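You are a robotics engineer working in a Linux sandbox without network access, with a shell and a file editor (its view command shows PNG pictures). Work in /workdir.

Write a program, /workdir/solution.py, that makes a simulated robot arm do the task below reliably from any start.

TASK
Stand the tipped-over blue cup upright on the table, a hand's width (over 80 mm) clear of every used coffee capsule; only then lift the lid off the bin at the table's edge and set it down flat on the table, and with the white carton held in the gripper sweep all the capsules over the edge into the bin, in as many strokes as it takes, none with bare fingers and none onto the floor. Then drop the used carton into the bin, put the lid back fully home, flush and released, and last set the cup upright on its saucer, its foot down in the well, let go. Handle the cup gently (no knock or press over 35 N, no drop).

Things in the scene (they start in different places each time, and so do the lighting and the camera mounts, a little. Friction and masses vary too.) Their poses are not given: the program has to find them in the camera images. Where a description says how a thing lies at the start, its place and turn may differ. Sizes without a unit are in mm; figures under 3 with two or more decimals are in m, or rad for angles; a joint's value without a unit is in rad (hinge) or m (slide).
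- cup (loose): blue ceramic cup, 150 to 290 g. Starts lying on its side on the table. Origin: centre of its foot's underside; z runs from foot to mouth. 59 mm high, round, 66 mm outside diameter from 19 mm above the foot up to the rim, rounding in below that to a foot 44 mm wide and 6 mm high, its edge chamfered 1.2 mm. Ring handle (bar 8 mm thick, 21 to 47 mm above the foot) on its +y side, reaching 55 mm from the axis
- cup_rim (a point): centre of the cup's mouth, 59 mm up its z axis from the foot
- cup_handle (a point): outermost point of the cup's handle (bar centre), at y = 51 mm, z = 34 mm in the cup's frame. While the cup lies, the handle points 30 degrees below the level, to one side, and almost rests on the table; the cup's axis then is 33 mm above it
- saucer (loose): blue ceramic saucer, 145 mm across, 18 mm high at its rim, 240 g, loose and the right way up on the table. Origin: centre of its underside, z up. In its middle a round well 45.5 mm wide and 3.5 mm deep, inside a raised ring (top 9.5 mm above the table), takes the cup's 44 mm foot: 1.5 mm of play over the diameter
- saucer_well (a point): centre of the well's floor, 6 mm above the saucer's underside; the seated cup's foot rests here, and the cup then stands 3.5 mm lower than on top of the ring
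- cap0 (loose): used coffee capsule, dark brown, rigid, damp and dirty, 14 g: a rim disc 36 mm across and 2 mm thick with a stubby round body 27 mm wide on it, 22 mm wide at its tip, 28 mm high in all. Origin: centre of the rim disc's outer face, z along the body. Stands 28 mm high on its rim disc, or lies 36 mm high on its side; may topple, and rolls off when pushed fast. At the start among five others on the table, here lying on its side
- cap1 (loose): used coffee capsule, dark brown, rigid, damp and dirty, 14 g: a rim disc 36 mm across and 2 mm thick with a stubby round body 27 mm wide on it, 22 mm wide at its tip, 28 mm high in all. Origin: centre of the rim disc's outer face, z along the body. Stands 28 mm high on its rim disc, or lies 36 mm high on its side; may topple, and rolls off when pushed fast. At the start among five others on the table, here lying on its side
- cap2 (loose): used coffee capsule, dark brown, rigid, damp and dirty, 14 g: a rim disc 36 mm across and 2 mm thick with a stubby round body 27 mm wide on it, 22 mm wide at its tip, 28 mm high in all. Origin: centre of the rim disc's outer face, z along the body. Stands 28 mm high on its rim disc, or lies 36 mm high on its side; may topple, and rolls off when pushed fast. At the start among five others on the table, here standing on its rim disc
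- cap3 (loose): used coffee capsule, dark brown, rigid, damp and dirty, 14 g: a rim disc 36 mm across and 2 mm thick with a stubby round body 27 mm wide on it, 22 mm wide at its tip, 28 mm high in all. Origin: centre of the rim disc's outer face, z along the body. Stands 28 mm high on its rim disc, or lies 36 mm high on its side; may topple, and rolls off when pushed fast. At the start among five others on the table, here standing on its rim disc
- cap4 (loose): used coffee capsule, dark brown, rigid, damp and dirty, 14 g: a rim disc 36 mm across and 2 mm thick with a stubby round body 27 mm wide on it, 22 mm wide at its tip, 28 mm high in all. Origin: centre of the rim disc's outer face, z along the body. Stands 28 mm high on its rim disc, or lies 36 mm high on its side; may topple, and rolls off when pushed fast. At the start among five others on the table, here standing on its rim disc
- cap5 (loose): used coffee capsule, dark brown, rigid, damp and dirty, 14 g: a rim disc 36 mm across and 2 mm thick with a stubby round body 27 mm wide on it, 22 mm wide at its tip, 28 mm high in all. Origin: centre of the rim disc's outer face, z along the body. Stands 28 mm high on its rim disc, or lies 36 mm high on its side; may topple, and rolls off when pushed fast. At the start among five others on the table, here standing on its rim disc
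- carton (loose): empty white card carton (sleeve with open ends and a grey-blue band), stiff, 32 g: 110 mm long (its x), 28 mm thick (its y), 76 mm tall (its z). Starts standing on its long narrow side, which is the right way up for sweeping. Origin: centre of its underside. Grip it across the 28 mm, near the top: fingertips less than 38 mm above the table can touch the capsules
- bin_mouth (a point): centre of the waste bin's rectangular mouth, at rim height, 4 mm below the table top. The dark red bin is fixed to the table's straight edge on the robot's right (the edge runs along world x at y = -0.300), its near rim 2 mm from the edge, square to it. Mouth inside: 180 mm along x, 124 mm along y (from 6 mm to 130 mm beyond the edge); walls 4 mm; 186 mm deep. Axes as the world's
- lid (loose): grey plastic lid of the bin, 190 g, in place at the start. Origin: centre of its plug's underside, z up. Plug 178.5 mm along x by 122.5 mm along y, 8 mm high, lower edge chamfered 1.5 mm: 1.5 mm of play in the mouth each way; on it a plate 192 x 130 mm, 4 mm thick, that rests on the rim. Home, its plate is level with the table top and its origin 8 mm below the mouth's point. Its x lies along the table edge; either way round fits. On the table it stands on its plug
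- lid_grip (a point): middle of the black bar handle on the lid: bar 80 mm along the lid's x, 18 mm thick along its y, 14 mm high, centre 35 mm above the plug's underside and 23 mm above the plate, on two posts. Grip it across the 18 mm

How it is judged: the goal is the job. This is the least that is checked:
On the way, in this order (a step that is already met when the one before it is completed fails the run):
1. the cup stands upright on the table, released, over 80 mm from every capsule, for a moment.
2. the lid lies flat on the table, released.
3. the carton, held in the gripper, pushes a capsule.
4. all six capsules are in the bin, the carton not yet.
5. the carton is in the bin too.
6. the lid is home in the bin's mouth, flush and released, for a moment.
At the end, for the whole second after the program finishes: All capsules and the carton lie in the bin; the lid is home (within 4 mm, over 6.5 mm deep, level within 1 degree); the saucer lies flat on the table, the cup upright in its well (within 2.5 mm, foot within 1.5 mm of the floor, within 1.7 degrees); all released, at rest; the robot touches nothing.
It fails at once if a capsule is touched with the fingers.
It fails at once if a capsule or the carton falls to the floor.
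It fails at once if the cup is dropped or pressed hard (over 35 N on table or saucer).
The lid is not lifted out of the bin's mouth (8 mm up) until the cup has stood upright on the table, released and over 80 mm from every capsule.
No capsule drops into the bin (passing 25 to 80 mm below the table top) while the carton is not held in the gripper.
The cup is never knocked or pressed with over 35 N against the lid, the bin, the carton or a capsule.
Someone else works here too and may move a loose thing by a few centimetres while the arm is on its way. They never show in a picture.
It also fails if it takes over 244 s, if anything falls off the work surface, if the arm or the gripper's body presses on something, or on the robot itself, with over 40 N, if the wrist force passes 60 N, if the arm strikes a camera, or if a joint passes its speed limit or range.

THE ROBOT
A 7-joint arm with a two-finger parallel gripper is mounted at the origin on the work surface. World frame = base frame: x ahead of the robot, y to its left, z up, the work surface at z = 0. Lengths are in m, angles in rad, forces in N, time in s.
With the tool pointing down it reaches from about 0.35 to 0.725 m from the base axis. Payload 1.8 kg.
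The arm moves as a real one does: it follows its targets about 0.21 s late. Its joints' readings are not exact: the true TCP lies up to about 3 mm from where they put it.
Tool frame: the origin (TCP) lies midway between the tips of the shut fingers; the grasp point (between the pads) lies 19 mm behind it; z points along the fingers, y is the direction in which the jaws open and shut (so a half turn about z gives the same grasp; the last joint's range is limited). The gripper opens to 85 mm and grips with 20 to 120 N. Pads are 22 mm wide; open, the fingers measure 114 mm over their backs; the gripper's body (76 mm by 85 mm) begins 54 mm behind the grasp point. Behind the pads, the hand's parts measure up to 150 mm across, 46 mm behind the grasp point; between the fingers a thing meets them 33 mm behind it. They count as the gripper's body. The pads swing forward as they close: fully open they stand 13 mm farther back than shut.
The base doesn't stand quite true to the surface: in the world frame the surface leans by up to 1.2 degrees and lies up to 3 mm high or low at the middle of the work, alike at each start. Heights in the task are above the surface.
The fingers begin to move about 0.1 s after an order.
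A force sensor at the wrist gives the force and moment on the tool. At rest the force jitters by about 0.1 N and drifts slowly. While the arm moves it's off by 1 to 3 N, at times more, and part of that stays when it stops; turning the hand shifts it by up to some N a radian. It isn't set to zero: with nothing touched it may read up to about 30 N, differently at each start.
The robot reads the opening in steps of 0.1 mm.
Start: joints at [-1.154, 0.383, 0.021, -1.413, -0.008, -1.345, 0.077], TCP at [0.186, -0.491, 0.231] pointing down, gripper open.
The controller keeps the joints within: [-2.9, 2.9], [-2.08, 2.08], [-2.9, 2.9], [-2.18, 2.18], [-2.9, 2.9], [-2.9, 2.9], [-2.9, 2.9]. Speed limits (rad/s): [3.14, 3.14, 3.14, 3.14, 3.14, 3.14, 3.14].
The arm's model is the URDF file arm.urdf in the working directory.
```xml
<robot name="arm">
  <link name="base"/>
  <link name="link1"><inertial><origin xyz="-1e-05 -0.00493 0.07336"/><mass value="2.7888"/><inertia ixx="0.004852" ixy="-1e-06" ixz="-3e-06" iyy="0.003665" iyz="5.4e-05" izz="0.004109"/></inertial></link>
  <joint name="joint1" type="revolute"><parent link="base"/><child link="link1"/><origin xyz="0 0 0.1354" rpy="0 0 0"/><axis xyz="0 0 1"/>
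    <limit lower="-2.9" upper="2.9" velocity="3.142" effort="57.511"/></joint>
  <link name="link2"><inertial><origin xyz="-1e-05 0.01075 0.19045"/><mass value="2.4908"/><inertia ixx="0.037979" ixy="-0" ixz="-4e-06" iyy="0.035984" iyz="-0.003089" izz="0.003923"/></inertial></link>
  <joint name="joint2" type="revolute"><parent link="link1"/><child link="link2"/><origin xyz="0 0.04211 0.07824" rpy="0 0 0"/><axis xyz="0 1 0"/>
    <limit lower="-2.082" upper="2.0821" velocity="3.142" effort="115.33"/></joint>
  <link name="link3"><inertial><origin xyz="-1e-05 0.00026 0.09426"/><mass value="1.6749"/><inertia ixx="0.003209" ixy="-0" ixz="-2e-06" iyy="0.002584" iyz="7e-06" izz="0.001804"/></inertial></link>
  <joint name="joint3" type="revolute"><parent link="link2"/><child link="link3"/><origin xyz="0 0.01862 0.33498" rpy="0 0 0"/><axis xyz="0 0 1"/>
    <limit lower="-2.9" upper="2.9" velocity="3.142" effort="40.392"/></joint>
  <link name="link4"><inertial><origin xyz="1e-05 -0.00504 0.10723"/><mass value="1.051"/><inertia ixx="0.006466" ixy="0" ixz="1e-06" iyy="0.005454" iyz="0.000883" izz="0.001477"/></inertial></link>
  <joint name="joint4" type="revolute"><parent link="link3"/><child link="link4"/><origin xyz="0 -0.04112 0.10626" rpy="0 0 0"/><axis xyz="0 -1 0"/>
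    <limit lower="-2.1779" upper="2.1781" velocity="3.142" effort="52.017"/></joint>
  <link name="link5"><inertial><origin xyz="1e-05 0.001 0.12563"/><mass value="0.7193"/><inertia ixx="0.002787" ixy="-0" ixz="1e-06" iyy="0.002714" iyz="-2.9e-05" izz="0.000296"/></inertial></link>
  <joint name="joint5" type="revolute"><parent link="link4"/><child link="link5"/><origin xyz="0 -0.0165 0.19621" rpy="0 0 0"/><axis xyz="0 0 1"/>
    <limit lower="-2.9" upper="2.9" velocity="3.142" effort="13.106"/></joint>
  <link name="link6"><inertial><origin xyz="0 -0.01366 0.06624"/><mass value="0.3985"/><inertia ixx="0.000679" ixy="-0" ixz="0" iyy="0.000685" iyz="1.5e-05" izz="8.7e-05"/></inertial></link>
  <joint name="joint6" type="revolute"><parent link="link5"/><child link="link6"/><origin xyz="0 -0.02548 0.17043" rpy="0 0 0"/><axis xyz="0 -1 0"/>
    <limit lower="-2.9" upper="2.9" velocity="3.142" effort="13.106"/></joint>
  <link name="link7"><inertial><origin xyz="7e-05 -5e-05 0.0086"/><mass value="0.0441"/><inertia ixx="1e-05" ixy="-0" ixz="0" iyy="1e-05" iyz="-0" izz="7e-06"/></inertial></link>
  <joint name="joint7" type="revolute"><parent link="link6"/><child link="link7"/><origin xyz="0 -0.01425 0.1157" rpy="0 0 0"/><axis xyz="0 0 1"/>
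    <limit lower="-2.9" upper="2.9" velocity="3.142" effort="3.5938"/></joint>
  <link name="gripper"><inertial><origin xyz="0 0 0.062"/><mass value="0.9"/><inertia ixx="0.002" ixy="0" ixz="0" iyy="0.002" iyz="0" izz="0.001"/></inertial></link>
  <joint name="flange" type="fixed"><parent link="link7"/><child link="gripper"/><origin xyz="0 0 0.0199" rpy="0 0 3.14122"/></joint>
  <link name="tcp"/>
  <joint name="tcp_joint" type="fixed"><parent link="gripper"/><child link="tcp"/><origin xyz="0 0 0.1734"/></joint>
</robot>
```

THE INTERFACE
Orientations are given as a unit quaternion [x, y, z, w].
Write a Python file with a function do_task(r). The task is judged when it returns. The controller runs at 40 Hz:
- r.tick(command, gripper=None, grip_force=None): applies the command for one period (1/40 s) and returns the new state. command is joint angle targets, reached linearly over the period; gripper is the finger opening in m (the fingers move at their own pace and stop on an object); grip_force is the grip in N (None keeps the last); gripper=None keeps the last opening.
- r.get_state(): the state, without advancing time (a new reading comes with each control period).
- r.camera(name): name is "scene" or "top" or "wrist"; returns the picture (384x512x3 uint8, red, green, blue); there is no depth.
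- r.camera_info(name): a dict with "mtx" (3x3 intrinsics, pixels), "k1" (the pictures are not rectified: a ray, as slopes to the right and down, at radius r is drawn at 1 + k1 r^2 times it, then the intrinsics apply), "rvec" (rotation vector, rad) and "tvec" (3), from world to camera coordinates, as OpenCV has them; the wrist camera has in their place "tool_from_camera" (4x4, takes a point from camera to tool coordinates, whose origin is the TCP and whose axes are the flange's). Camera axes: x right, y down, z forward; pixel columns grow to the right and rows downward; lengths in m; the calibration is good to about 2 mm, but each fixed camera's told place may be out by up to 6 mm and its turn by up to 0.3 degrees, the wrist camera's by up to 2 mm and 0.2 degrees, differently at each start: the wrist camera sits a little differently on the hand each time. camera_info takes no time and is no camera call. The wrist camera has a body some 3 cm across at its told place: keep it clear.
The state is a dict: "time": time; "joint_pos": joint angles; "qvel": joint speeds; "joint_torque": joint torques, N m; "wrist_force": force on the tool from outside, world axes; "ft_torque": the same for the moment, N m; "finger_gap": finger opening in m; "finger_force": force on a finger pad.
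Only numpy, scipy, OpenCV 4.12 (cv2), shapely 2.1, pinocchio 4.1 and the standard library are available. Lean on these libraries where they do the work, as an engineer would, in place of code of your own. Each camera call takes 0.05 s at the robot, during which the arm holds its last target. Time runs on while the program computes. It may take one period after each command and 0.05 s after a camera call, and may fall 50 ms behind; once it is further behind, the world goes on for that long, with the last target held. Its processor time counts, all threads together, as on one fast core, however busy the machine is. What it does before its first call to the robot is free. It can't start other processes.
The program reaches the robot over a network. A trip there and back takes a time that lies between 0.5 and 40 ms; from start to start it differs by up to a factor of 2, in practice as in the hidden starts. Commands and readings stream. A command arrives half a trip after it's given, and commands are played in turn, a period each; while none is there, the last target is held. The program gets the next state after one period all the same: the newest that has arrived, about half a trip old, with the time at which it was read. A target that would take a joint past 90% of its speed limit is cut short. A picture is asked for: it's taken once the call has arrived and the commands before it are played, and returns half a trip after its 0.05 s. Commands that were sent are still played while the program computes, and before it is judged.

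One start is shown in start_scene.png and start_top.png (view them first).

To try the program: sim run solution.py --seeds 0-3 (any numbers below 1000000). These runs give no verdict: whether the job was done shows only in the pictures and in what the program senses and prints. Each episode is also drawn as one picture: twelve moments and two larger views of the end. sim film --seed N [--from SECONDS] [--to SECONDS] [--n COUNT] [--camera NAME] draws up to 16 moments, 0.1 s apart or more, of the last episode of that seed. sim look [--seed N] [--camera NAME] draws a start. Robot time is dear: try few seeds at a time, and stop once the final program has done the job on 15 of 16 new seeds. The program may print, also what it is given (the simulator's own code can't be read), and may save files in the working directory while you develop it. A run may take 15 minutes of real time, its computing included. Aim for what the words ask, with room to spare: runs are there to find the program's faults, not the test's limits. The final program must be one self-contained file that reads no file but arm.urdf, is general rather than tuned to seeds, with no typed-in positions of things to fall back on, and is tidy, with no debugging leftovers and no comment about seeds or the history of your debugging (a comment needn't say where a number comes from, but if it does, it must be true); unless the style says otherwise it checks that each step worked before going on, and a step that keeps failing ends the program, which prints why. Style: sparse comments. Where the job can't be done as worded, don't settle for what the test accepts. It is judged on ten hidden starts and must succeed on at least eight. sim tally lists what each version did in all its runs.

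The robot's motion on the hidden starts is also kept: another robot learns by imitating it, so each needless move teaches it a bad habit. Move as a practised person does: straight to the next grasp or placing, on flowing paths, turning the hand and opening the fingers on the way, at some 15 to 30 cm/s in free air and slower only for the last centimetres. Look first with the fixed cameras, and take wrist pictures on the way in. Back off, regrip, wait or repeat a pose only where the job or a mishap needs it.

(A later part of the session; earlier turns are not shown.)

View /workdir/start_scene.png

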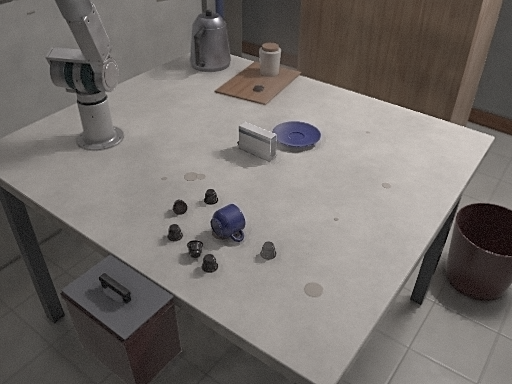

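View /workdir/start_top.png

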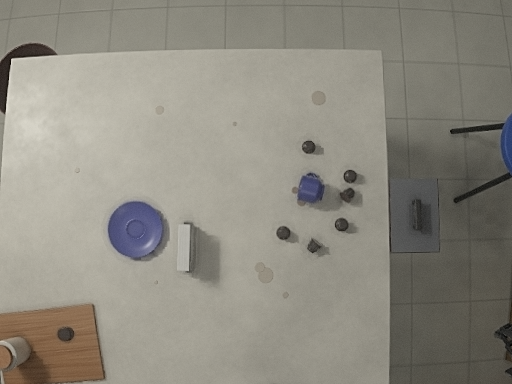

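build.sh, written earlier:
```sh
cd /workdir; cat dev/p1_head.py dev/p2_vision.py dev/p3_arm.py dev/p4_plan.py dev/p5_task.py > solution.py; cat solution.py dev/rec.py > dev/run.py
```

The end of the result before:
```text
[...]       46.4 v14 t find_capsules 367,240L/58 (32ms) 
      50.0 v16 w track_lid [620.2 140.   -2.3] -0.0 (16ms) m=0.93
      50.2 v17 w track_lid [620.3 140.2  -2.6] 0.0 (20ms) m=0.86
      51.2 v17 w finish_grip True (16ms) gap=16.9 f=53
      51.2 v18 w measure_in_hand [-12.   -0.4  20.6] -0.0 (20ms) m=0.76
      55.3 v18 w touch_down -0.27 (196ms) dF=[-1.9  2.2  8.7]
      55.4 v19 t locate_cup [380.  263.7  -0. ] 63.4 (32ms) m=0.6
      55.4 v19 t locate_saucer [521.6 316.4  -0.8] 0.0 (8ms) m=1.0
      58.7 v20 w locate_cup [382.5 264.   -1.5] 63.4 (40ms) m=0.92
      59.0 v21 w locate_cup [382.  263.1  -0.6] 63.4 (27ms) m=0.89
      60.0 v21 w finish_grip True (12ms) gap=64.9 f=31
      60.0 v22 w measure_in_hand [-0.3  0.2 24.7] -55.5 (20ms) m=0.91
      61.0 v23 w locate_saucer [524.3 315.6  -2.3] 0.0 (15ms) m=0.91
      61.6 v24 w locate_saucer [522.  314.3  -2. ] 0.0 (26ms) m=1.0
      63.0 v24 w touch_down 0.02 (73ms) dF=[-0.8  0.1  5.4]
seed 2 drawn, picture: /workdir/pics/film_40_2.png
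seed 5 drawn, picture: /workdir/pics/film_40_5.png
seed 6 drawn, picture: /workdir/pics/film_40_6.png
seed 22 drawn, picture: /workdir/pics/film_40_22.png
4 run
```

```bash
cd /workdir; python3 - <<'E'
import subprocess,cv2,numpy as np
o=[]
for f,i,s,c in(("330.957",8,1.5,np.s_[:,170:670]),("330.957",9,1.5,np.s_[:,170:670]),("340.762",9,1.5,np.s_[:,170:670]),("333.036",9,1.5,np.s_[:,170:670]),("340.762",7,4,np.s_[850:1480,500:1000]),("330.957",0,4,np.s_[500:1130,950:1450]),("330.957",14,1.5,np.s_[:,170:670]),("330.957",6,1.5,np.s_[:,170:670])):
    subprocess.run(["python3","dev/show.py",f"data/run_{f}.pkl",str(i),str(s)]);o.append(cv2.imread("dev/z.png")[c])
cv2.imwrite("dev/z.png",np.vstack([np.hstack(o[:4]),np.hstack(o[4:])]))
E
```

View /workdir/dev/z.png

View /workdir/pics/film_40_22.png

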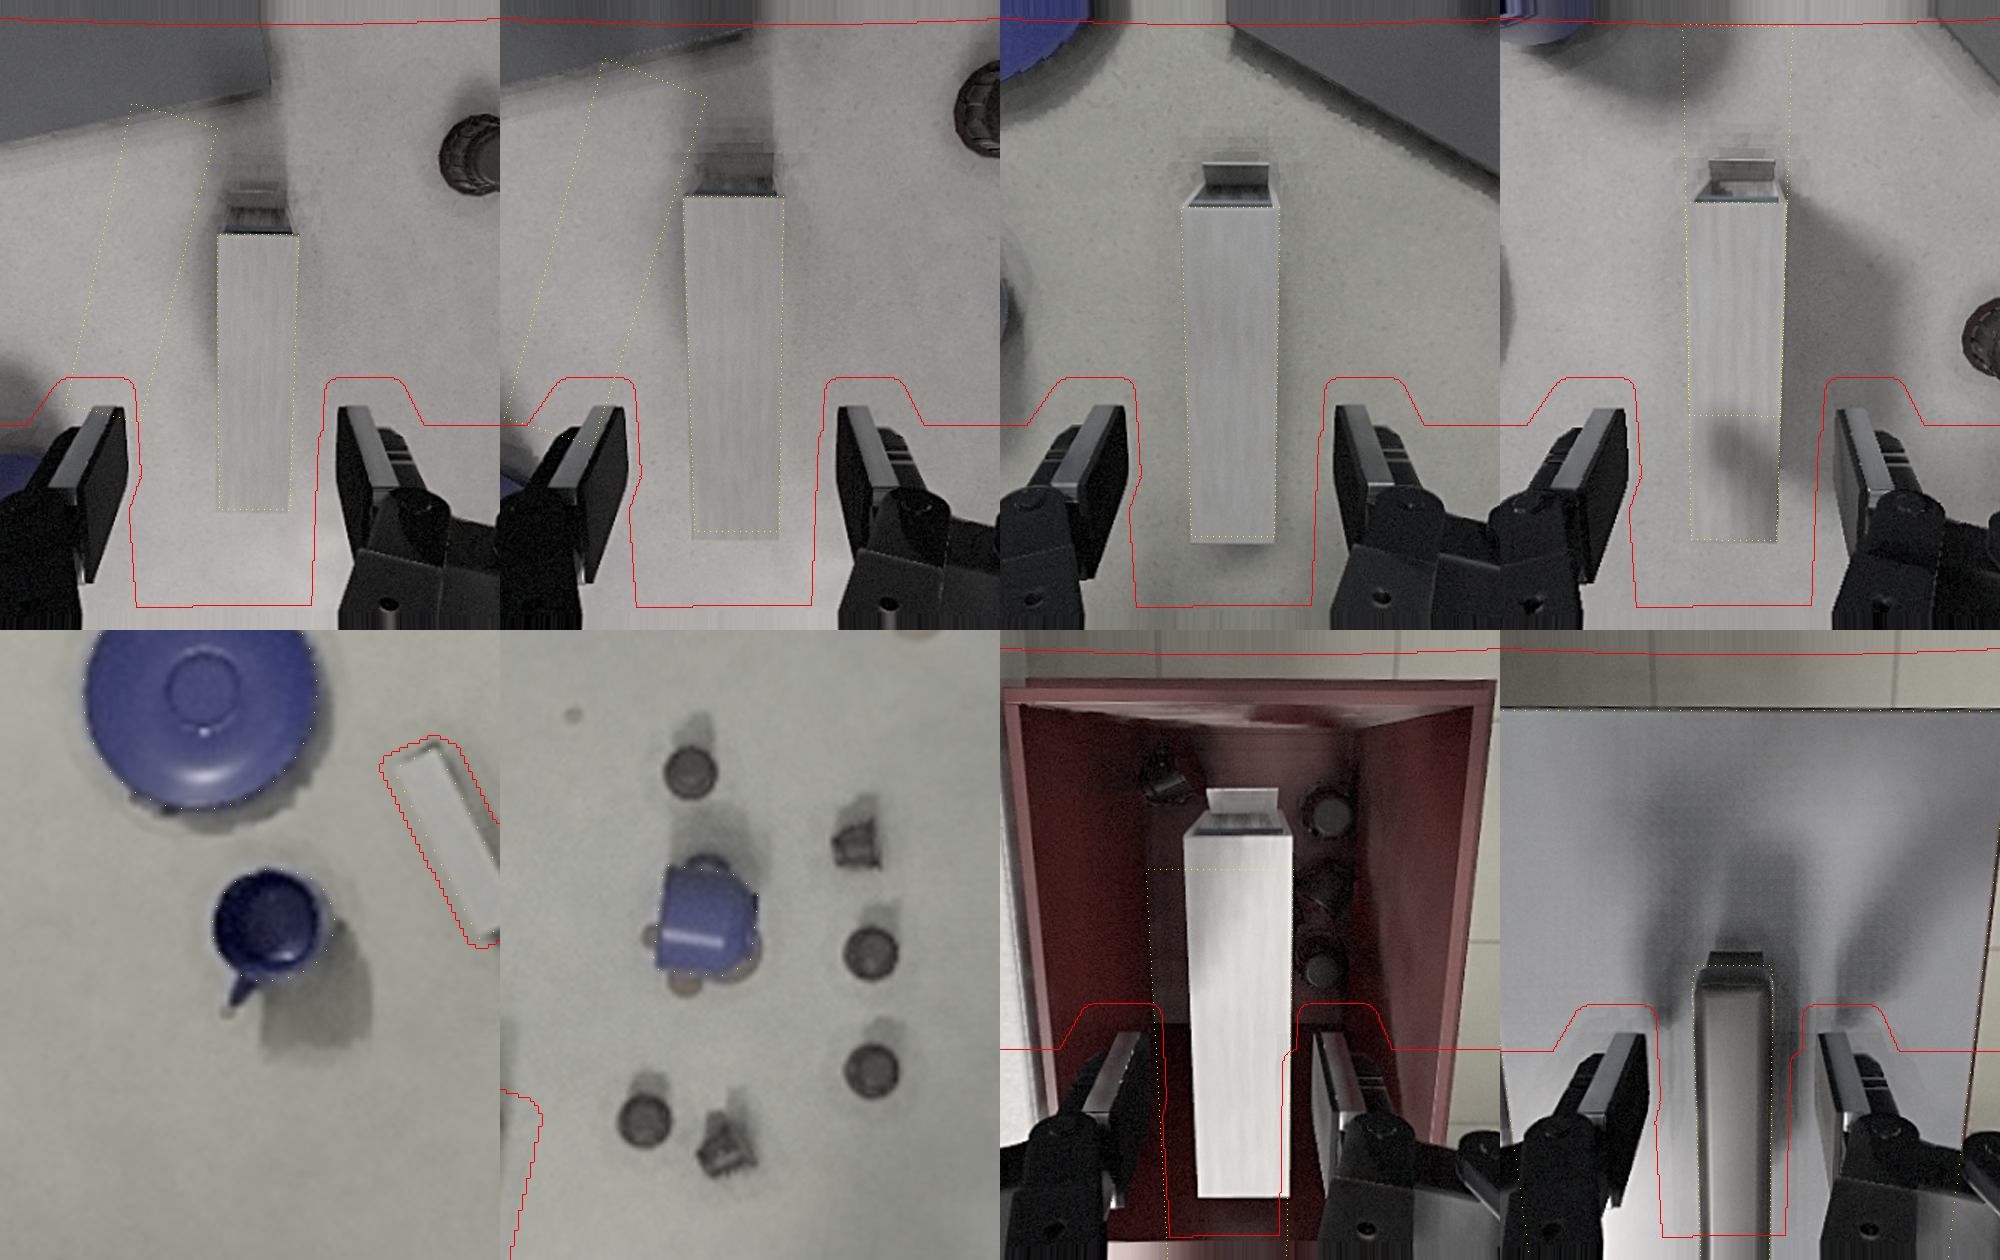

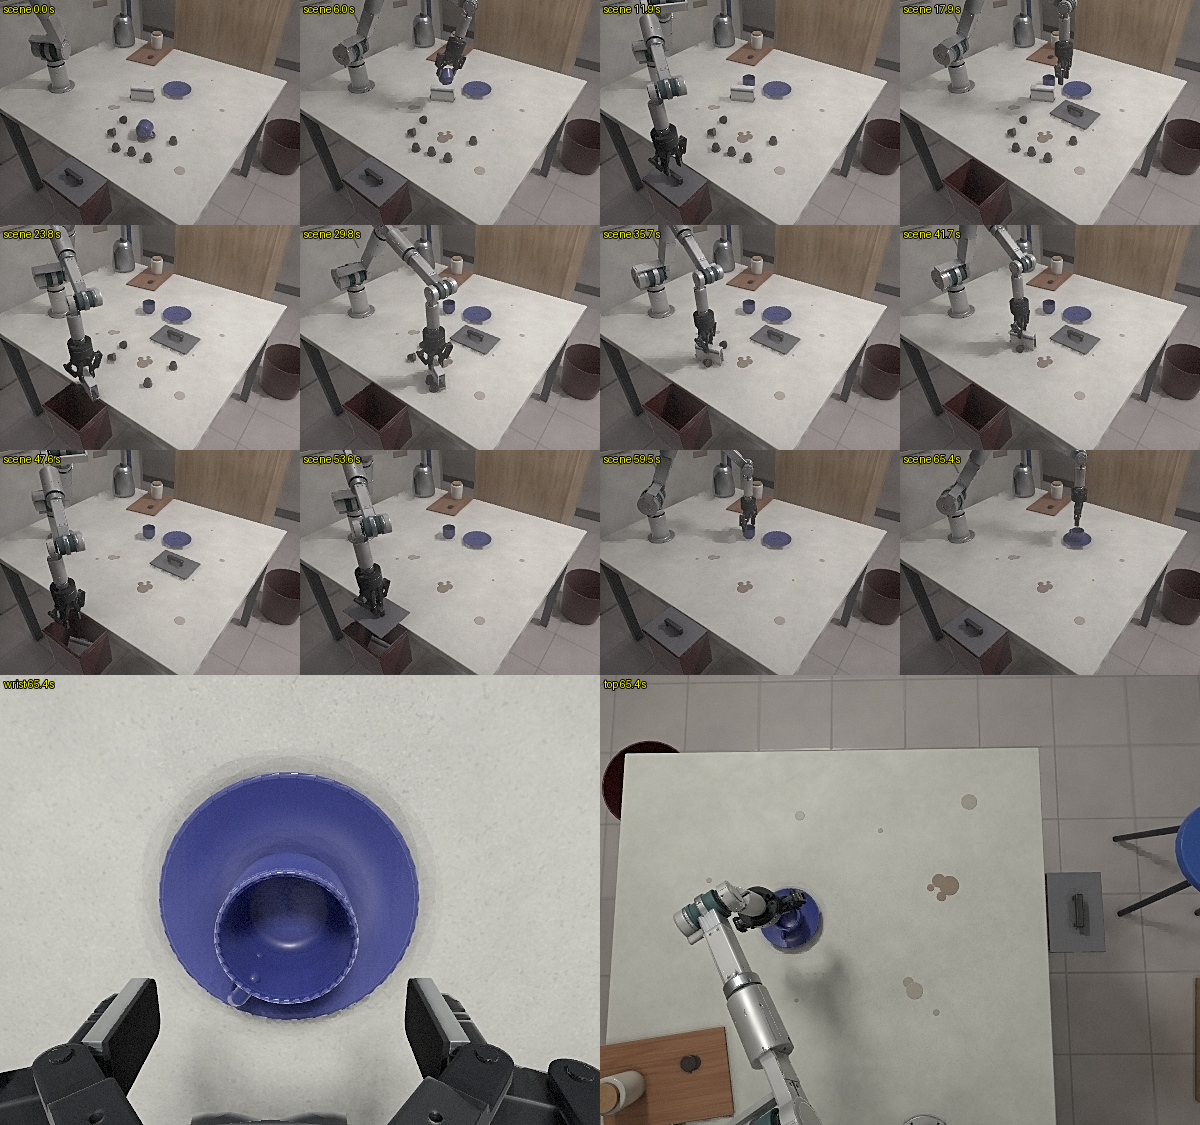

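```bash
cd /workdir; cat > dev/stress.py <<'E'
import sys,pickle,glob,re,time,collections
exec(open("solution.py").read())
rng=np.random.default_rng(0);stat=collections.defaultdict(collections.Counter);ms=collections.defaultdict(list);tm=collections.defaultdict(list)
for f in sorted(glob.glob("data/run_*.pkl")):
    R=pickle.load(open(f,"rb"))
    for t,i,e in R["ev"]:
        m=re.match(r"(track_carton|track_lid|locate_saucer|locate_cup) \[([^\]]*)\] (\S+)",e)
        if not m or i<2:continue
        d=R["views"][i];p=np.array(m[2].split(),float)/1e3;ref=flat(*p,np.radians(float(m[3])));n=m[1]
        if d["name"]=="wrist" and np.linalg.norm(d["tool"][:2,3]-p[:2])>.075 and n!="locate_saucer":continue
        clear=d["clear"]
        if d["name"]=="top":
            clear=np.ones_like(clear)
            if n=="track_lid" and rng.random()<.6:continue
        v=View(d["image"],d["P"],clear,d["tool"])
        if n=="locate_cup":
            ref=d["fits"][0][1];fn=track_standing_cup if ref[2,2]>.5 else track_lying_cup
        else:fn={"track_carton":track_carton,"track_lid":track_lid,"locate_saucer":track_saucer}[n]
        key=fn.__name__+" "+d["name"]
        parts={"track_carton":CARTON_PARTS,"track_lid":LID_PARTS,"locate_saucer":SAUCER_PARTS,"locate_cup":CUP_PARTS}[n]
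        ms[key].append(fit_outline(v,parts,ref,spans=(4,2.5))[1])
        for r in(0.003,.008,.015,.025,.04):
            a=rng.uniform(0,7);g=shift(*ref[:3,3]+[r*np.cos(a),r*np.sin(a),0])@turn(z=rng.uniform(-1,1)*r*8)@shift(*-ref[:3,3])@ref
            t0=time.time();o=fn(v,g);tm[key].append(time.time()-t0)
            res="none" if o is None else "ok" if np.linalg.norm((o-ref)[:2,3])<.004 and (np.linalg.norm(rotation_between(o,ref))<.1 or "saucer" in key or "standing" in key) else "WRONG"
            stat[key][res]+=1
            if res!="ok" and len(sys.argv)>1:print(f,i,key,r,res,o is not None and np.round((o-ref)[:3,3]*1e3))
for k in sorted(stat):print(k,dict(stat[k]),"match at truth",np.round(np.percentile(ms[k],[0,10,50]),2),"ms",np.round(np.percentile(tm[k],[10,90])*1e3))
E
python3 dev/stress.py
```

```text
track_carton top {'ok': 40} match at truth [1. 1. 1.] ms [ 5. 32.]
track_carton wrist {'ok': 51, 'none': 10, 'WRONG': 4} match at truth [0.52 0.57 0.92] ms [ 9. 41.]
track_lid top {'ok': 55} match at truth [0.61 0.64 0.86] ms [ 8. 29.]
track_lid wrist {'ok': 109, 'none': 11, 'WRONG': 10} match at truth [0.65 0.82 0.86] ms [12. 80.]
track_lying_cup wrist {'ok': 70, 'WRONG': 5} match at truth [0.62 0.88 0.92] ms [21. 27.]
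track_saucer top {'ok': 80} match at truth [1. 1. 1.] ms [ 9. 12.]
track_saucer wrist {'ok': 70, 'none': 5} match at truth [0.53 0.9  1.  ] ms [ 7. 13.]
track_standing_cup top {'ok': 75, 'none': 5} match at truth [0.   0.53 0.82] ms [13. 21.]
track_standing_cup wrist {'ok': 70} match at truth [0.74 0.74 0.83] ms [14. 21.]
```

```bash
cd /workdir; cat > dev/ed.py <<'E'
def sub(f,*pairs):
    s=open(f).read()
    for a,b in pairs:
        assert s.count(a)==1,(f,a,s.count(a));s=s.replace(a,b)
    open(f,"w").write(s)
def cut(f,a,b,new):
    s=open(f).read();i=s.index(a);j=s.index(b,i) if b else len(s);open(f,"w").write(s[:i]+new+s[j:])
E
python3 - <<'E'
import sys;sys.path.insert(0,"dev")
from ed import *
f="dev/p2_vision.py"
cut(f,"def find_edges","def rectangle_score",'''def find_edges(view, part, pose, span):
    """A part's outline: points, normals, pixels from each point to the edge, edge found or not, in view or not."""
    points, normals = view.outline(apply(pose, part.points))
    offsets = 0.5 * np.arange(-round(2 * span) - 3, round(2 * span) + 4)
    samples = (view.project(points)[:, None] + offsets[:, None] * normals[:, None]).astype(np.float32)
    seen = cv2.remap(view.clear, samples, None, cv2.INTER_NEAREST).all(axis=1)
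    profile = cv2.remap(getattr(view, part.channel), samples, None, cv2.INTER_LINEAR)
    step = cv2.blur(profile[:, :-4] - profile[:, 4:], (1, 3))
    drop = step * part.sign if part.sign else np.maximum(step, -0.4 * step)
    offsets, rows = offsets[2:-2], np.arange(len(points))
    best = np.argmax((drop * np.exp(-0.5 * (offsets / span) ** 2))[:, 1:-1], axis=1) + 1
    before, peak, after = (drop[rows, best + k] for k in (-1, 0, 1))
    fine = np.clip(0.5 * (before - after) / np.minimum(before - 2 * peak + after, -1e-6), -1, 1)
    return points, normals, offsets[best] + 0.5 * fine, seen & (peak > 0) & (np.abs(step[rows, best]) > 3.5), seen


def find_all_edges(view, parts, pose, span):
    return map(np.concatenate, zip(*(find_edges(view, part, pose, span) for part in parts)))


def outline_match(view, parts, pose):
    """The share of the visible outline that lies on edges, averaged over its two main directions."""
    _, normals, error, strong, seen = find_all_edges(view, parts, pose, 5)
    facing = (normals @ np.linalg.eigh(normals.T @ normals)[1]) ** 2
    return np.mean((strong & (np.abs(error) < 1.8)) @ facing / np.maximum(seen @ facing, 0.4 * facing.sum(0)))


def fit_outline(view, parts, pose, height_sigma=0.002, yaw_sigma=0.2, spans=(16, 8, 4, 2.5)):
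    """Slide and turn a pose until the parts' outlines lie on edges. Returns it and how well it then matches."""
    prior = np.diag(np.array([0.05, 0.05, height_sigma, yaw_sigma]) ** -2.0)
    total = np.zeros(4)
    for span in spans:
        points, normals, error, strong, _ = find_all_edges(view, parts, pose, span)
        if strong.sum() < 12:
            return pose, 0.0
        centre = pose[:3, 3]
        motions = [*np.eye(3), np.cross(UP, points - centre)]
        pixels = view.project(points)
        jacobian = np.stack([((view.project(points + 1e-5 * m) - pixels) * normals).sum(1) for m in motions], 1) / 1e-5
        step = np.zeros(4)
        for scale in np.maximum(span * np.array([1, 0.5, 0.3, 0.2]), 1.0):
            weighted = jacobian.T * strong / (1 + ((error - jacobian @ step) / scale) ** 2) ** 2
            step = np.linalg.solve(weighted @ jacobian + prior, weighted @ error - prior @ total)
        total += step
        pose = shift(*centre + step[:3]) @ turn(z=step[3]) @ shift(*-centre) @ pose
    return pose, outline_match(view, parts, pose)


''')
sub(f,('Part(CARTON_TOP, "grey", 1)','Part(CARTON_TOP, "grey", 0)'),
("    slopes = [np.tanh(cv2.Sobel(grey, cv2.CV_32F, *order) * 3) for order in ((1, 0), (0, 1))]",
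"    clear = view.from_above(view.clear, plane, half + pad, step)\n    slopes = [np.tanh(cv2.Sobel(grey, cv2.CV_32F, *order) * 3) * clear for order in ((1, 0), (0, 1))]"),
("edges = [e * sign if sign else np.abs(e) for e in edges]","edges = [e * sign if sign else np.maximum(e, -0.7 * e) for e in edges]"),
("CARTON_H, 1)]","CARTON_H, 0)]"),
("""The level pose near a guess that best explains (length, width, height, sign) rectangles.""","""Level poses near a guess that explain (length, width, height, sign) rectangles, best first."""),
("""        _, peak, _, (u, v) = cv2.minMaxLoc(score)
        found.append((peak, plane @ shift((u - half) * step, (v - half) * step)))
    return max(found, key=lambda f: f[0])[1]""","""        _, peak, _, (u, v) = cv2.minMaxLoc(score)
        found.append((peak, plane @ shift((u - half) * step, (v - half) * step)))
    return [pose for _, pose in sorted(found, key=lambda f: -f[0])]"""))
cut(f,"def track(view","CARTON_RECTANGLES =",'''def track(view, parts, rectangles, guess):
    """Refine a guess; if the thing is not clearly there, search the surroundings. None if it is not found."""
    fits = [fit_outline(view, parts, guess)]
    if fits[0][1] < 0.75:
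        starts = search_rectangles(view, rectangles, levelled(guess, level_of(guess)), 0.056,
                                   np.radians(np.arange(-24, 25, 4)))
        fits += [fit_outline(view, parts, start, spans=(10, 5, 2.5)) for start in starts[:2]]
    pose, match = max(fits, key=lambda f: f[1])
    return pose if match > 0.55 else None


''')
sub(f,("guess, 0.85)","guess)"),("guess, 0.6)","guess)"),
("""    start = search_rectangles(top, CARTON_RECTANGLES, middle, 0.32, np.radians(np.arange(0, 180, 5)), 0.0028)
    pose, match = fit_outline(top, CARTON_PARTS, start, spans=(2.5, 2.5))
""","""    starts = search_rectangles(top, [(CARTON_L, CARTON_W, CARTON_H, 1)], middle, 0.32,
                               np.radians(np.arange(0, 180, 5)), 0.0028)
    pose, match = fit_outline(top, CARTON_PARTS, starts[0], spans=(2.5, 2.5))
"""),("fits = [fit_outline(view, parts, guess)]","guess = levelled(guess, level_of(guess))\n    fits = [fit_outline(view, parts, guess)]"),("""levelled(guess, level_of(guess)), 0.056,
                                   np.radians""","guess, 0.056, np.radians"))
cut("dev/p5_task.py","def levelled","def require","")
sub("dev/p5_task.py",("LID_GRIP_Z + (LID_HOME_Z if lid[1, 3] < EDGE_Y else 0)","LID_GRIP_Z + level_of(lid)"))
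sub("dev/p1_head.py",("def bearing",'''def levelled(pose, z):
    return flat(*pose[:2, 3], z, yaw_of(pose))


def level_of(thing):
    """The height at which a thing stands: on the table or, beyond its edge, in the bin's mouth."""
    return LID_HOME_Z if thing[1, 3] < EDGE_Y else 0.0


def bearing'''))
E
sh dev/build.sh; python3 dev/stress.py v
```

```text
data/run_330.957.pkl 5 track_lid wrist 0.015 none False
data/run_330.957.pkl 15 track_lid wrist 0.015 WRONG [10.  0.  0.]
data/run_330.957.pkl 16 track_lid wrist 0.015 WRONG [ 8. -0.  0.]
data/run_330.957.pkl 16 track_lid wrist 0.025 WRONG [ 8. -0.  0.]
data/run_330.957.pkl 16 track_lid wrist 0.04 WRONG [ 8. -0.  0.]
data/run_331.375.pkl 6 track_standing_cup top 0.003 none False
data/run_331.375.pkl 6 track_standing_cup top 0.008 none False
data/run_331.375.pkl 6 track_standing_cup top 0.015 none False
data/run_331.375.pkl 6 track_standing_cup top 0.025 none False
data/run_331.375.pkl 6 track_standing_cup top 0.04 none False
data/run_333.036.pkl 9 track_carton wrist 0.025 none False
data/run_339.768.pkl 7 track_carton top 0.025 WRONG [  2. -32.  -0.]
data/run_340.762.pkl 16 track_lid wrist 0.025 WRONG [  0. -11.   1.]
data/run_340.762.pkl 16 track_lid wrist 0.04 WRONG [  0. -14.   1.]
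data/run_340.762.pkl 17 track_lid wrist 0.008 WRONG [ 8. -0. -0.]
data/run_340.762.pkl 17 track_lid wrist 0.015 WRONG [  0. -14.  -1.]
data/run_340.762.pkl 17 track_lid wrist 0.04 WRONG [  0. -14.  -2.]
data/run_340.933.pkl 6 track_carton top 0.025 WRONG [ 20. -20.  -0.]
data/run_346.821.pkl 5 track_lid wrist 0.015 WRONG [11. -0.  0.]
data/run_346.821.pkl 6 track_carton top 0.015 WRONG [ 1. -5. -0.]
data/run_347.086.pkl 2 track_lying_cup wrist 0.003 WRONG [-9.  6.  0.]
data/run_347.086.pkl 2 track_lying_cup wrist 0.008 WRONG [-10.   6.  -0.]
data/run_347.086.pkl 2 track_lying_cup wrist 0.015 WRONG [-10.   6.  -0.]
data/run_347.086.pkl 2 track_lying_cup wrist 0.025 WRONG [-10.   6.  -0.]
data/run_347.086.pkl 2 track_lying_cup wrist 0.04 none False
track_carton top {'ok': 37, 'WRONG': 3} match at truth [1. 1. 1.] ms [ 4. 24.]
track_carton wrist {'ok': 64, 'none': 1} match at truth [0.76 0.81 0.98] ms [ 6. 47.]
track_lid top {'ok': 55} match at truth [0.68 0.76 0.88] ms [ 7. 63.]
track_lid wrist {'ok': 119, 'none': 1, 'WRONG': 10} match at truth [0.85 0.9  0.94] ms [10. 84.]
track_lying_cup wrist {'ok': 70, 'WRONG': 4, 'none': 1} match at truth [0.47 0.91 0.94] ms [17. 24.]
track_saucer top {'ok': 80} match at truth [1. 1. 1.] ms [ 7. 13.]
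track_saucer wrist {'ok': 75} match at truth [0.74 0.87 1.  ] ms [ 8. 13.]
track_standing_cup top {'ok': 75, 'none': 5} match at truth [0.   0.64 0.84] ms [12. 21.]
track_standing_cup wrist {'ok': 70} match at truth [0.77 0.8  0.85] ms [14. 24.]
```

```bash
cd /workdir; python3 - <<'E'
import sys;sys.path.insert(0,"dev")
from ed import *
f="dev/p2_vision.py"
cut(f,"def track(view","CARTON_RECTANGLES =",'''def track(view, parts, rectangles, guess):
    """Refine a guess; if the thing is not clearly there, search the surroundings. None if it is not found."""
    guess = levelled(guess, level_of(guess))
    pose, match = fit_outline(view, parts, guess, spans=(8, 4, 2.5))
    if match < 0.86 or np.linalg.norm(pose[:2, 3] - guess[:2, 3]) > 0.004:
        turns = [0.0] if level_of(guess) else np.radians(np.arange(-24, 25, 4))
        starts = search_rectangles(view, rectangles, guess, 0.056, turns)
        fits = [fit_outline(view, parts, start, spans=(8, 4, 2.5)) for start in starts[:2]]
        pose, match = max((pose, match), *fits, key=lambda f: f[1])
    return pose if match > 0.55 else None


''')
sub(f,("return pose if match > 0.45 else None","return pose if match > 0.4 else None"))
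sub("dev/p5_task.py",("        top.cover(apply(self.carton, block(CARTON_L + 0.02","        for part in (CUP_BODY, CUP_HANDLE):\n            top.cover(apply(self.cup, part), 5)\n        top.cover(apply(self.carton, block(CARTON_L + 0.02"))
E
sh dev/build.sh; python3 dev/stress.py v | grep -v "331.375.pkl 6\|347.086.pkl 2"
```

```text
data/run_330.957.pkl 4 track_lid wrist 0.025 none False
data/run_330.957.pkl 4 track_lid wrist 0.04 none False
data/run_330.957.pkl 5 track_lid wrist 0.008 none False
data/run_330.957.pkl 5 track_lid wrist 0.015 none False
data/run_330.957.pkl 5 track_lid wrist 0.025 none False
data/run_330.957.pkl 5 track_lid wrist 0.04 none False
data/run_330.957.pkl 16 track_lid wrist 0.015 WRONG [ 8. -0.  0.]
data/run_330.957.pkl 16 track_lid wrist 0.025 WRONG [ 8. -0.  0.]
data/run_330.957.pkl 16 track_lid wrist 0.04 WRONG [ 8. -0.  0.]
data/run_331.375.pkl 4 track_lid wrist 0.025 none False
data/run_331.375.pkl 4 track_lid wrist 0.04 none False
data/run_331.375.pkl 16 track_lid wrist 0.015 WRONG [-2. -4.  1.]
data/run_331.375.pkl 16 track_lid wrist 0.04 WRONG [-2. -4.  1.]
data/run_331.375.pkl 17 track_lid wrist 0.025 WRONG [-2. -4.  0.]
data/run_333.036.pkl 4 track_lid wrist 0.025 none False
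data/run_333.036.pkl 4 track_lid wrist 0.04 none False
data/run_333.036.pkl 5 track_lid wrist 0.025 none False
data/run_333.036.pkl 5 track_lid wrist 0.04 none False
data/run_333.036.pkl 9 track_carton wrist 0.025 none False
data/run_333.036.pkl 16 track_lid wrist 0.008 WRONG [ 4. -2.  0.]
data/run_339.768.pkl 4 track_lid wrist 0.04 none False
data/run_340.762.pkl 4 track_lid wrist 0.04 none False
data/run_340.762.pkl 5 track_lid wrist 0.008 WRONG [4. 2. 7.]
data/run_340.762.pkl 5 track_lid wrist 0.015 none False
data/run_340.762.pkl 5 track_lid wrist 0.025 none False
data/run_340.762.pkl 5 track_lid wrist 0.04 none False
data/run_340.762.pkl 14 track_lid top 0.025 WRONG [-5. -0.  3.]
data/run_340.762.pkl 16 track_lid wrist 0.025 WRONG [  0. -11.   1.]
data/run_340.762.pkl 16 track_lid wrist 0.04 WRONG [  0. -14.   1.]
data/run_340.762.pkl 17 track_lid wrist 0.015 WRONG [  0. -14.  -2.]
data/run_340.762.pkl 17 track_lid wrist 0.04 WRONG [  0. -14.  -2.]
data/run_340.933.pkl 5 track_lid wrist 0.015 none False
data/run_340.933.pkl 5 track_lid wrist 0.025 WRONG [27. -0.  0.]
data/run_346.821.pkl 5 track_lid wrist 0.015 WRONG [11. -0.  0.]
data/run_346.821.pkl 5 track_lid wrist 0.025 none False
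data/run_346.821.pkl 5 track_lid wrist 0.04 none False
data/run_346.821.pkl 14 track_lid wrist 0.008 WRONG [ 3. -2.  6.]
data/run_346.821.pkl 14 track_lid wrist 0.015 WRONG [  0. -14.   1.]
data/run_347.086.pkl 6 track_lid wrist 0.04 none False
track_carton top {'ok': 40} match at truth [1. 1. 1.] ms [ 6. 38.]
track_carton wrist {'ok': 64, 'none': 1} match at truth [0.76 0.81 0.98] ms [ 7. 47.]
track_lid top {'ok': 54, 'WRONG': 1} match at truth [0.68 0.76 0.88] ms [10. 73.]
track_lid wrist {'ok': 93, 'none': 21, 'WRONG': 16} match at truth [0.85 0.9  0.94] ms [13. 89.]
track_lying_cup wrist {'ok': 70, 'WRONG': 4, 'none': 1} match at truth [0.47 0.91 0.94] ms [22. 29.]
track_saucer top {'ok': 80} match at truth [1. 1. 1.] ms [ 7. 14.]
track_saucer wrist {'ok': 75} match at truth [0.74 0.87 1.  ] ms [ 8. 14.]
track_standing_cup top {'ok': 75, 'none': 5} match at truth [0.   0.64 0.84] ms [13. 22.]
track_standing_cup wrist {'ok': 70} match at truth [0.77 0.8  0.85] ms [15. 23.]
```

```bash
cd /workdir; sed -i 's/turn(z=rng.uniform(-1,1)\*r\*8)/turn(z=rng.uniform(-1,1)*r*8*(ref[1,3]>-.3))/; s/for r in(0.003,.008,.015,.025,.04):/if ref[1,3]<-.3:RS=(.003,.006,.009,.012,.015)\n        else:RS=(0.003,.008,.015,.025,.04)\n        for r in RS:/' dev/stress.py; for k in 3 1.5 0.8; do sh dev/build.sh; sed -i "s/\*order) \* 3)/*order) * $k)/" solution.py; echo $k; python3 dev/stress.py | grep "carton\|lid"; done; python3 - <<'E'
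import subprocess,cv2,numpy as np
o=[]
for f,i in(("330.957",16),("340.762",17),("346.821",5)):
    subprocess.run(["python3","dev/show.py",f"data/run_{f}.pkl",str(i),"1.2"]);o.append(cv2.imread("dev/z.png"))
cv2.imwrite("dev/z.png",np.hstack(o))
E
```

View /workdir/dev/z.png

```text
3
track_carton top {'ok': 40} match at truth [1. 1. 1.] ms [ 5. 36.]
track_carton wrist {'ok': 64, 'none': 1} match at truth [0.76 0.81 0.98] ms [ 7. 46.]
track_lid top {'ok': 54, 'WRONG': 1} match at truth [0.68 0.76 0.88] ms [ 9. 67.]
track_lid wrist {'ok': 116, 'WRONG': 14} match at truth [0.85 0.9  0.94] ms [10. 78.]
1.5
track_carton top {'ok': 40} match at truth [1. 1. 1.] ms [ 6. 36.]
track_carton wrist {'ok': 65} match at truth [0.76 0.81 0.98] ms [ 7. 45.]
track_lid top {'ok': 55} match at truth [0.68 0.76 0.88] ms [ 9. 69.]
track_lid wrist {'ok': 123, 'WRONG': 7} match at truth [0.85 0.9  0.94] ms [12. 85.]
0.8
track_carton top {'ok': 40} match at truth [1. 1. 1.] ms [ 3. 24.]
track_carton wrist {'ok': 65} match at truth [0.76 0.81 0.98] ms [ 4. 35.]
track_lid top {'ok': 55} match at truth [0.68 0.76 0.88] ms [ 7. 42.]
track_lid wrist {'ok': 122, 'WRONG': 8} match at truth [0.85 0.9  0.94] ms [ 7. 49.]
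```

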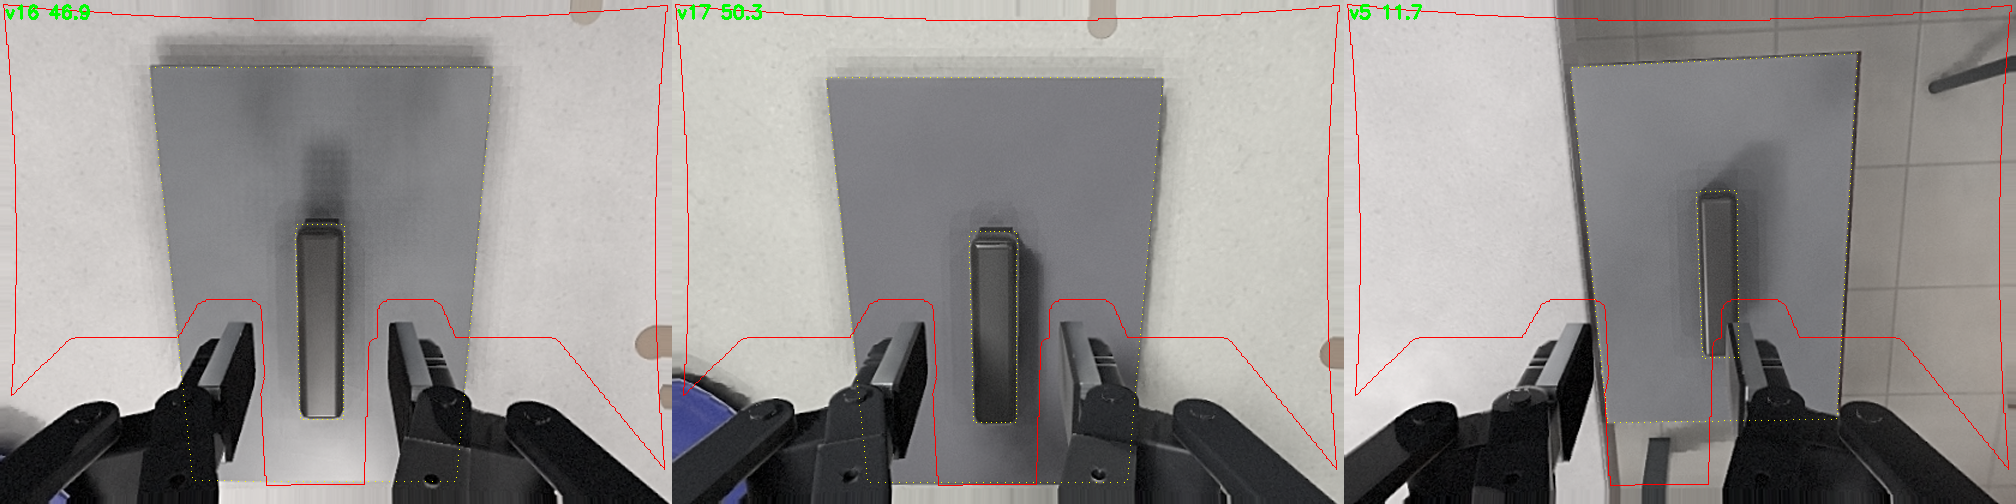

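```bash
cd /workdir; python3 - <<'E'
import sys;sys.path.insert(0,"dev")
from ed import *
sub("dev/p2_vision.py",("np.tanh(cv2.Sobel(grey, cv2.CV_32F, *order) * 3)","np.tanh(cv2.Sobel(grey, cv2.CV_32F, *order))"),
("max((pose, match), *fits, key","max((pose, match - 0.1), *fits, key"),("if match < 0.86 or","if match < 0.88 or"))
E
sh dev/build.sh; python3 dev/stress.py v | grep "carton\|lid"
cat > dev/speed.py <<'E'
import sys,pickle
exec(open("solution.py").read())
R=pickle.load(open(sys.argv[1],"rb"));K=Kinematics();T=np.array([t[1]["time"] for t in R["ticks"]]);P=np.array([K.forward(t[1]["joint_pos"])[:3,3] for t in R["ticks"]])
V=np.linalg.norm(P[2:]-P[:-2],axis=1)/np.maximum(T[2:]-T[:-2],1e-3);G=np.array([t[1]["finger_gap"] for t in R["ticks"]]);F=np.array([t[1]["wrist_force"] for t in R["ticks"]])
W=1900;S=W/24;im=np.full((3*330,W,3),255,np.uint8)
for k in range(3):
    y0=k*330+310
    for s in range(24):cv2.line(im,(int(s*S),y0),(int(s*S),y0-300),(230,230,230));cv2.putText(im,str(s+24*k),(int(s*S),y0+14),0,.4,(0,0,0))
    for l in(0,.1,.2,.3):cv2.line(im,(0,y0-int(l*900)),(W,y0-int(l*900)),(210,210,210))
    for t,y,c in((T[1:-1],V*900,(0,0,255)),(T,P[:,2]*900,(255,0,0)),(T,G*900,(0,160,0))):
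        cv2.polylines(im,[np.c_[(t-24*k)*S,y0-y].astype(np.int32)],False,c,1,cv2.LINE_AA)
    for v in R["views"]:cv2.circle(im,(int((v["t"]-24*k)*S),y0-295),3,(0,0,0),-1)
xy=np.full((990,700,3),255,np.uint8);cv2.polylines(xy,[np.c_[350-P[:,1]*700,600-P[:,0]*700].astype(np.int32)],False,(0,0,0),1,cv2.LINE_AA);cv2.polylines(xy,[np.c_[350-P[:,1]*700,950-P[:,2]*700].astype(np.int32)],False,(255,0,0),1,cv2.LINE_AA)
cv2.imwrite("dev/z.png",np.hstack([im,xy]))
E
python3 dev/speed.py data/run_340.762.pkl
```

View /workdir/dev/z.png

```text
data/run_331.375.pkl 16 track_lid wrist 0.015 WRONG [-2. -4.  1.]
data/run_331.375.pkl 16 track_lid wrist 0.04 WRONG [-2. -4.  1.]
data/run_331.375.pkl 17 track_lid wrist 0.025 WRONG [-2. -4.  0.]
data/run_333.036.pkl 16 track_lid wrist 0.008 WRONG [ 4. -2.  0.]
data/run_340.762.pkl 16 track_lid wrist 0.025 WRONG [  0. -14.   1.]
data/run_340.762.pkl 16 track_lid wrist 0.04 WRONG [  0. -14.   1.]
track_carton top {'ok': 40} match at truth [1. 1. 1.] ms [ 6. 35.]
track_carton wrist {'ok': 65} match at truth [0.76 0.81 0.98] ms [ 7. 41.]
track_lid top {'ok': 55} match at truth [0.68 0.76 0.88] ms [10. 70.]
track_lid wrist {'ok': 124, 'WRONG': 6} match at truth [0.85 0.9  0.94] ms [ 8. 56.]
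```

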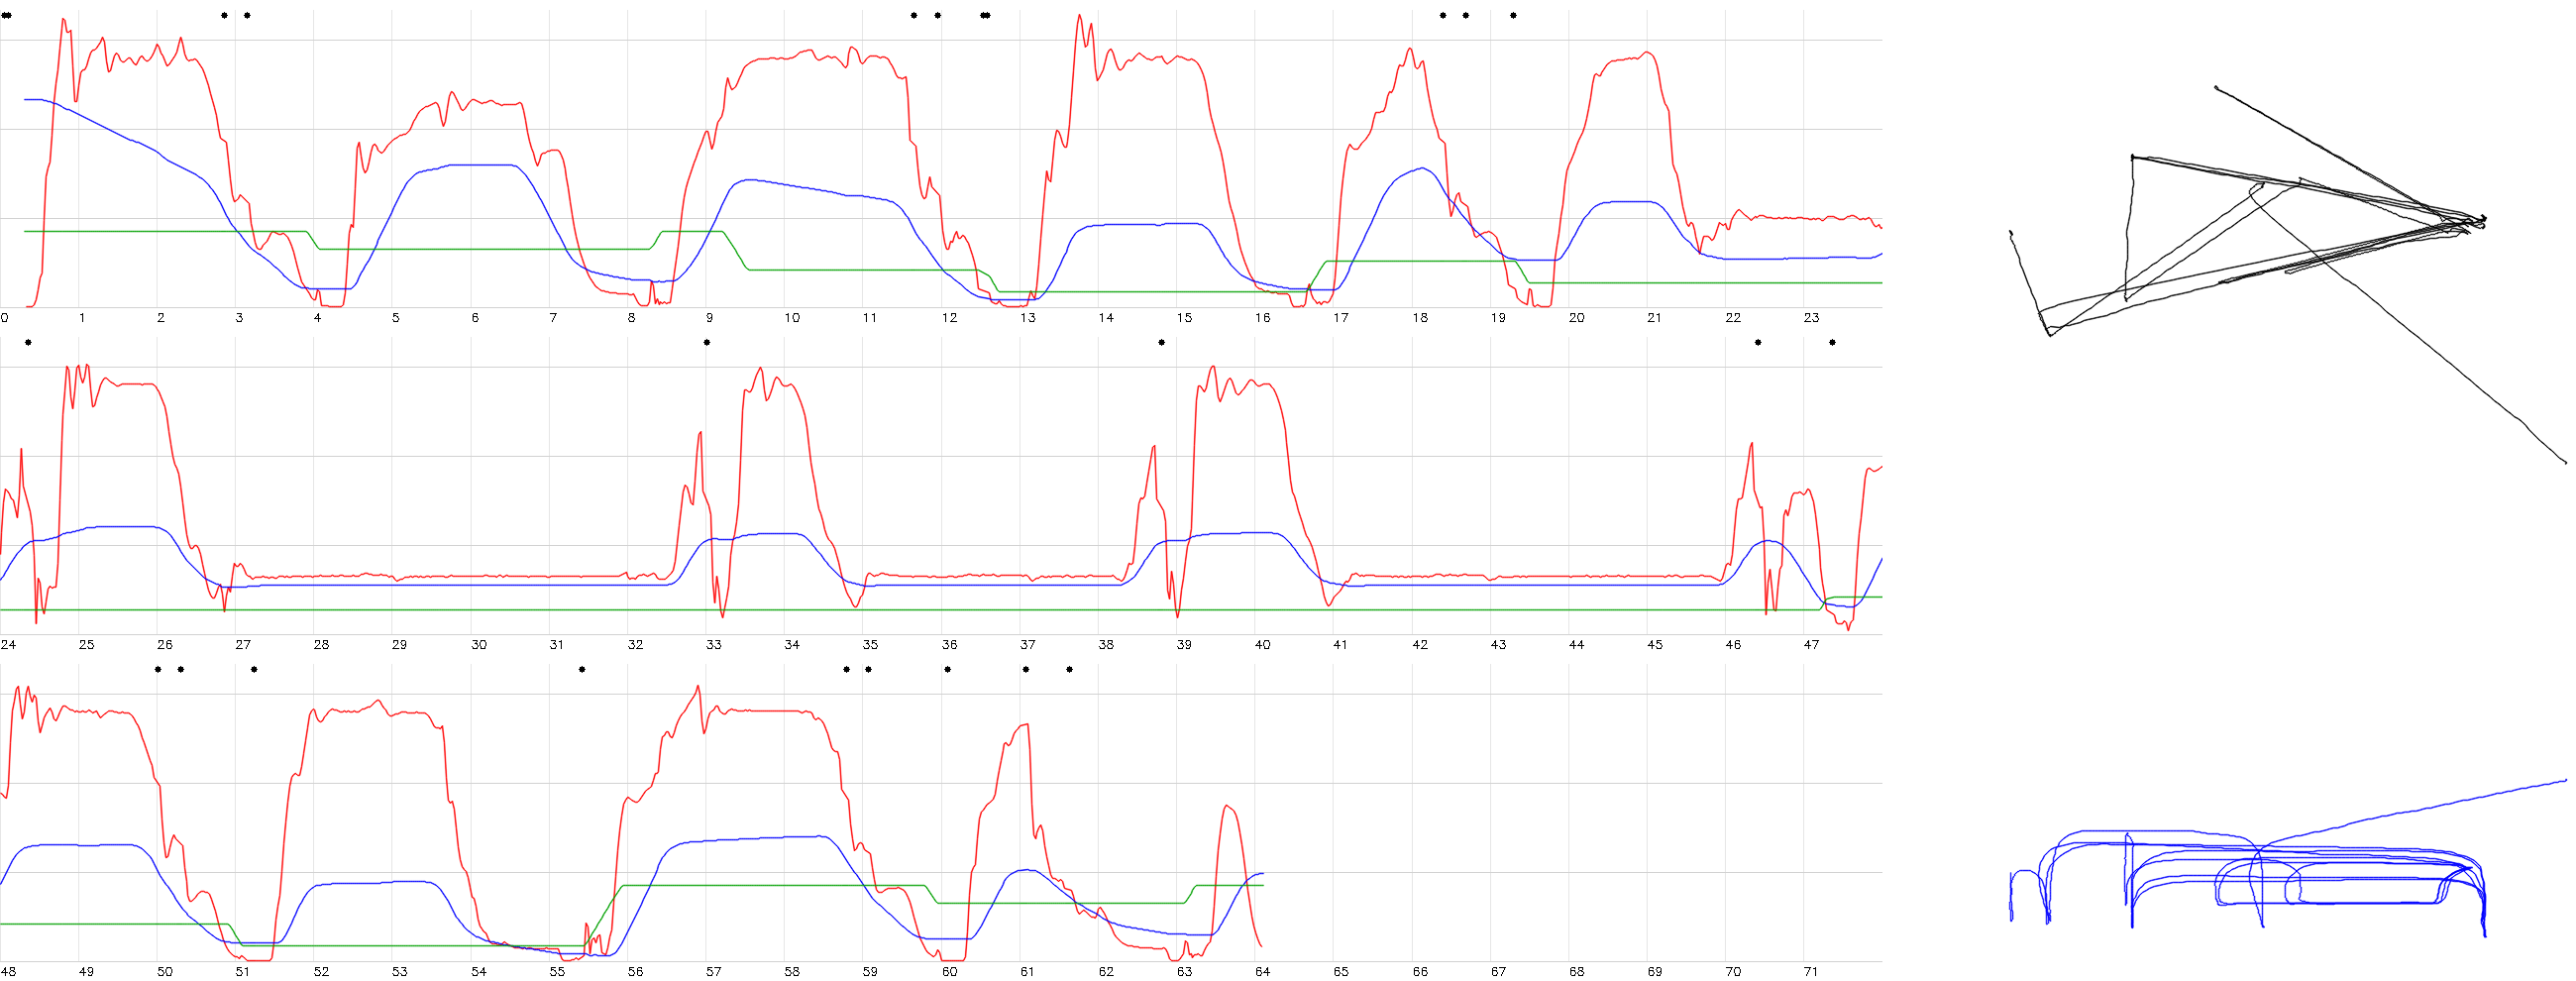

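```bash
cd /workdir; cat > dev/land.py <<'E'
import sys,pickle,re
exec(open("solution.py").read())
K=Kinematics()
for f in sys.argv[1:]:
  R=pickle.load(open(f,"rb"));T=np.array([t[1]["time"] for t in R["ticks"]]);P=np.array([K.forward(t[1]["joint_pos"]) for t in R["ticks"]]);F=np.array([t[1]["wrist_force"] for t in R["ticks"]])
  for t,i,e in R["ev"]:
    m=re.match(r"plan_stroke h=(\S+) \[([^\]]*)\]",e)
    if not m:continue
    h=np.radians(float(m[1]));S=inv(flat(*np.array(m[2].split(),float)/1e3,.052,h)@shift(y=.014));L=(S@P)[:,:3,3]*1e3
    k=np.flatnonzero((T>t+.9)&(L[:,2]<38)&(np.hypot(L[:,0],L[:,1])<60))[0];o=[]
    for z in(38,28,15,6):
        j=k+np.argmax(L[k:,2]<z);o.append((z,round(L[j,0]),round(-L[j,1])))
    print(f[9:12],m[1],"height,side,forward:",o,"min z",L[k:k+60,2].min().round(1),"z in push",L[k+40:k+70,2].mean().round(1),"Fz range",np.ptp(F[k:k+60,2]).round(1))
E
python3 dev/land.py data/run_340.762.pkl data/run_330.957.pkl data/run_339.768.pkl
```

```text
340 -20 height,side,forward: [(38, -6, 0), (28, -3, -2), (15, 1, -3), (6, 0, 2)] min z 2.2 z in push 2.4 Fz range 6.7
340 -30 height,side,forward: [(38, -2, 2), (28, 1, -1), (15, 1, 0), (6, 1, 3)] min z 0.6 z in push 3.0 Fz range 6.9
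340 15 height,side,forward: [(38, 4, 4), (28, 3, 0), (15, 2, 0), (6, 1, 3)] min z 2.1 z in push 2.9 Fz range 2.1
340 15 height,side,forward: [(38, 2, 6), (28, 2, 1), (15, 2, 0), (6, 1, 2)] min z 2.0 z in push 2.9 Fz range 1.7
330 0 height,side,forward: [(38, -5, -1), (28, -1, -2), (15, 1, -3), (6, 1, 0)] min z 2.4 z in push 2.8 Fz range 6.0
330 15 height,side,forward: [(38, 2, 5), (28, 2, 1), (15, 1, 0), (6, 0, 3)] min z 2.4 z in push 2.8 Fz range 4.1
330 -20 height,side,forward: [(38, -1, 2), (28, 2, 0), (15, 1, 0), (6, 0, 1)] min z 0.5 z in push 2.9 Fz range 3.6
339 -5 height,side,forward: [(38, 1, -1), (28, 1, 0), (15, 1, -2), (6, 0, 4)] min z 2.5 z in push 2.5 Fz range 5.1
339 10 height,side,forward: [(38, 3, 3), (28, 3, 0), (15, 2, -1), (6, 1, 3)] min z 2.7 z in push 2.8 Fz range 2.1
339 -25 height,side,forward: [(38, -2, 2), (28, 0, -1), (15, 1, -1), (6, 0, 1)] min z 0.6 z in push 3.0 Fz range 2.7
```

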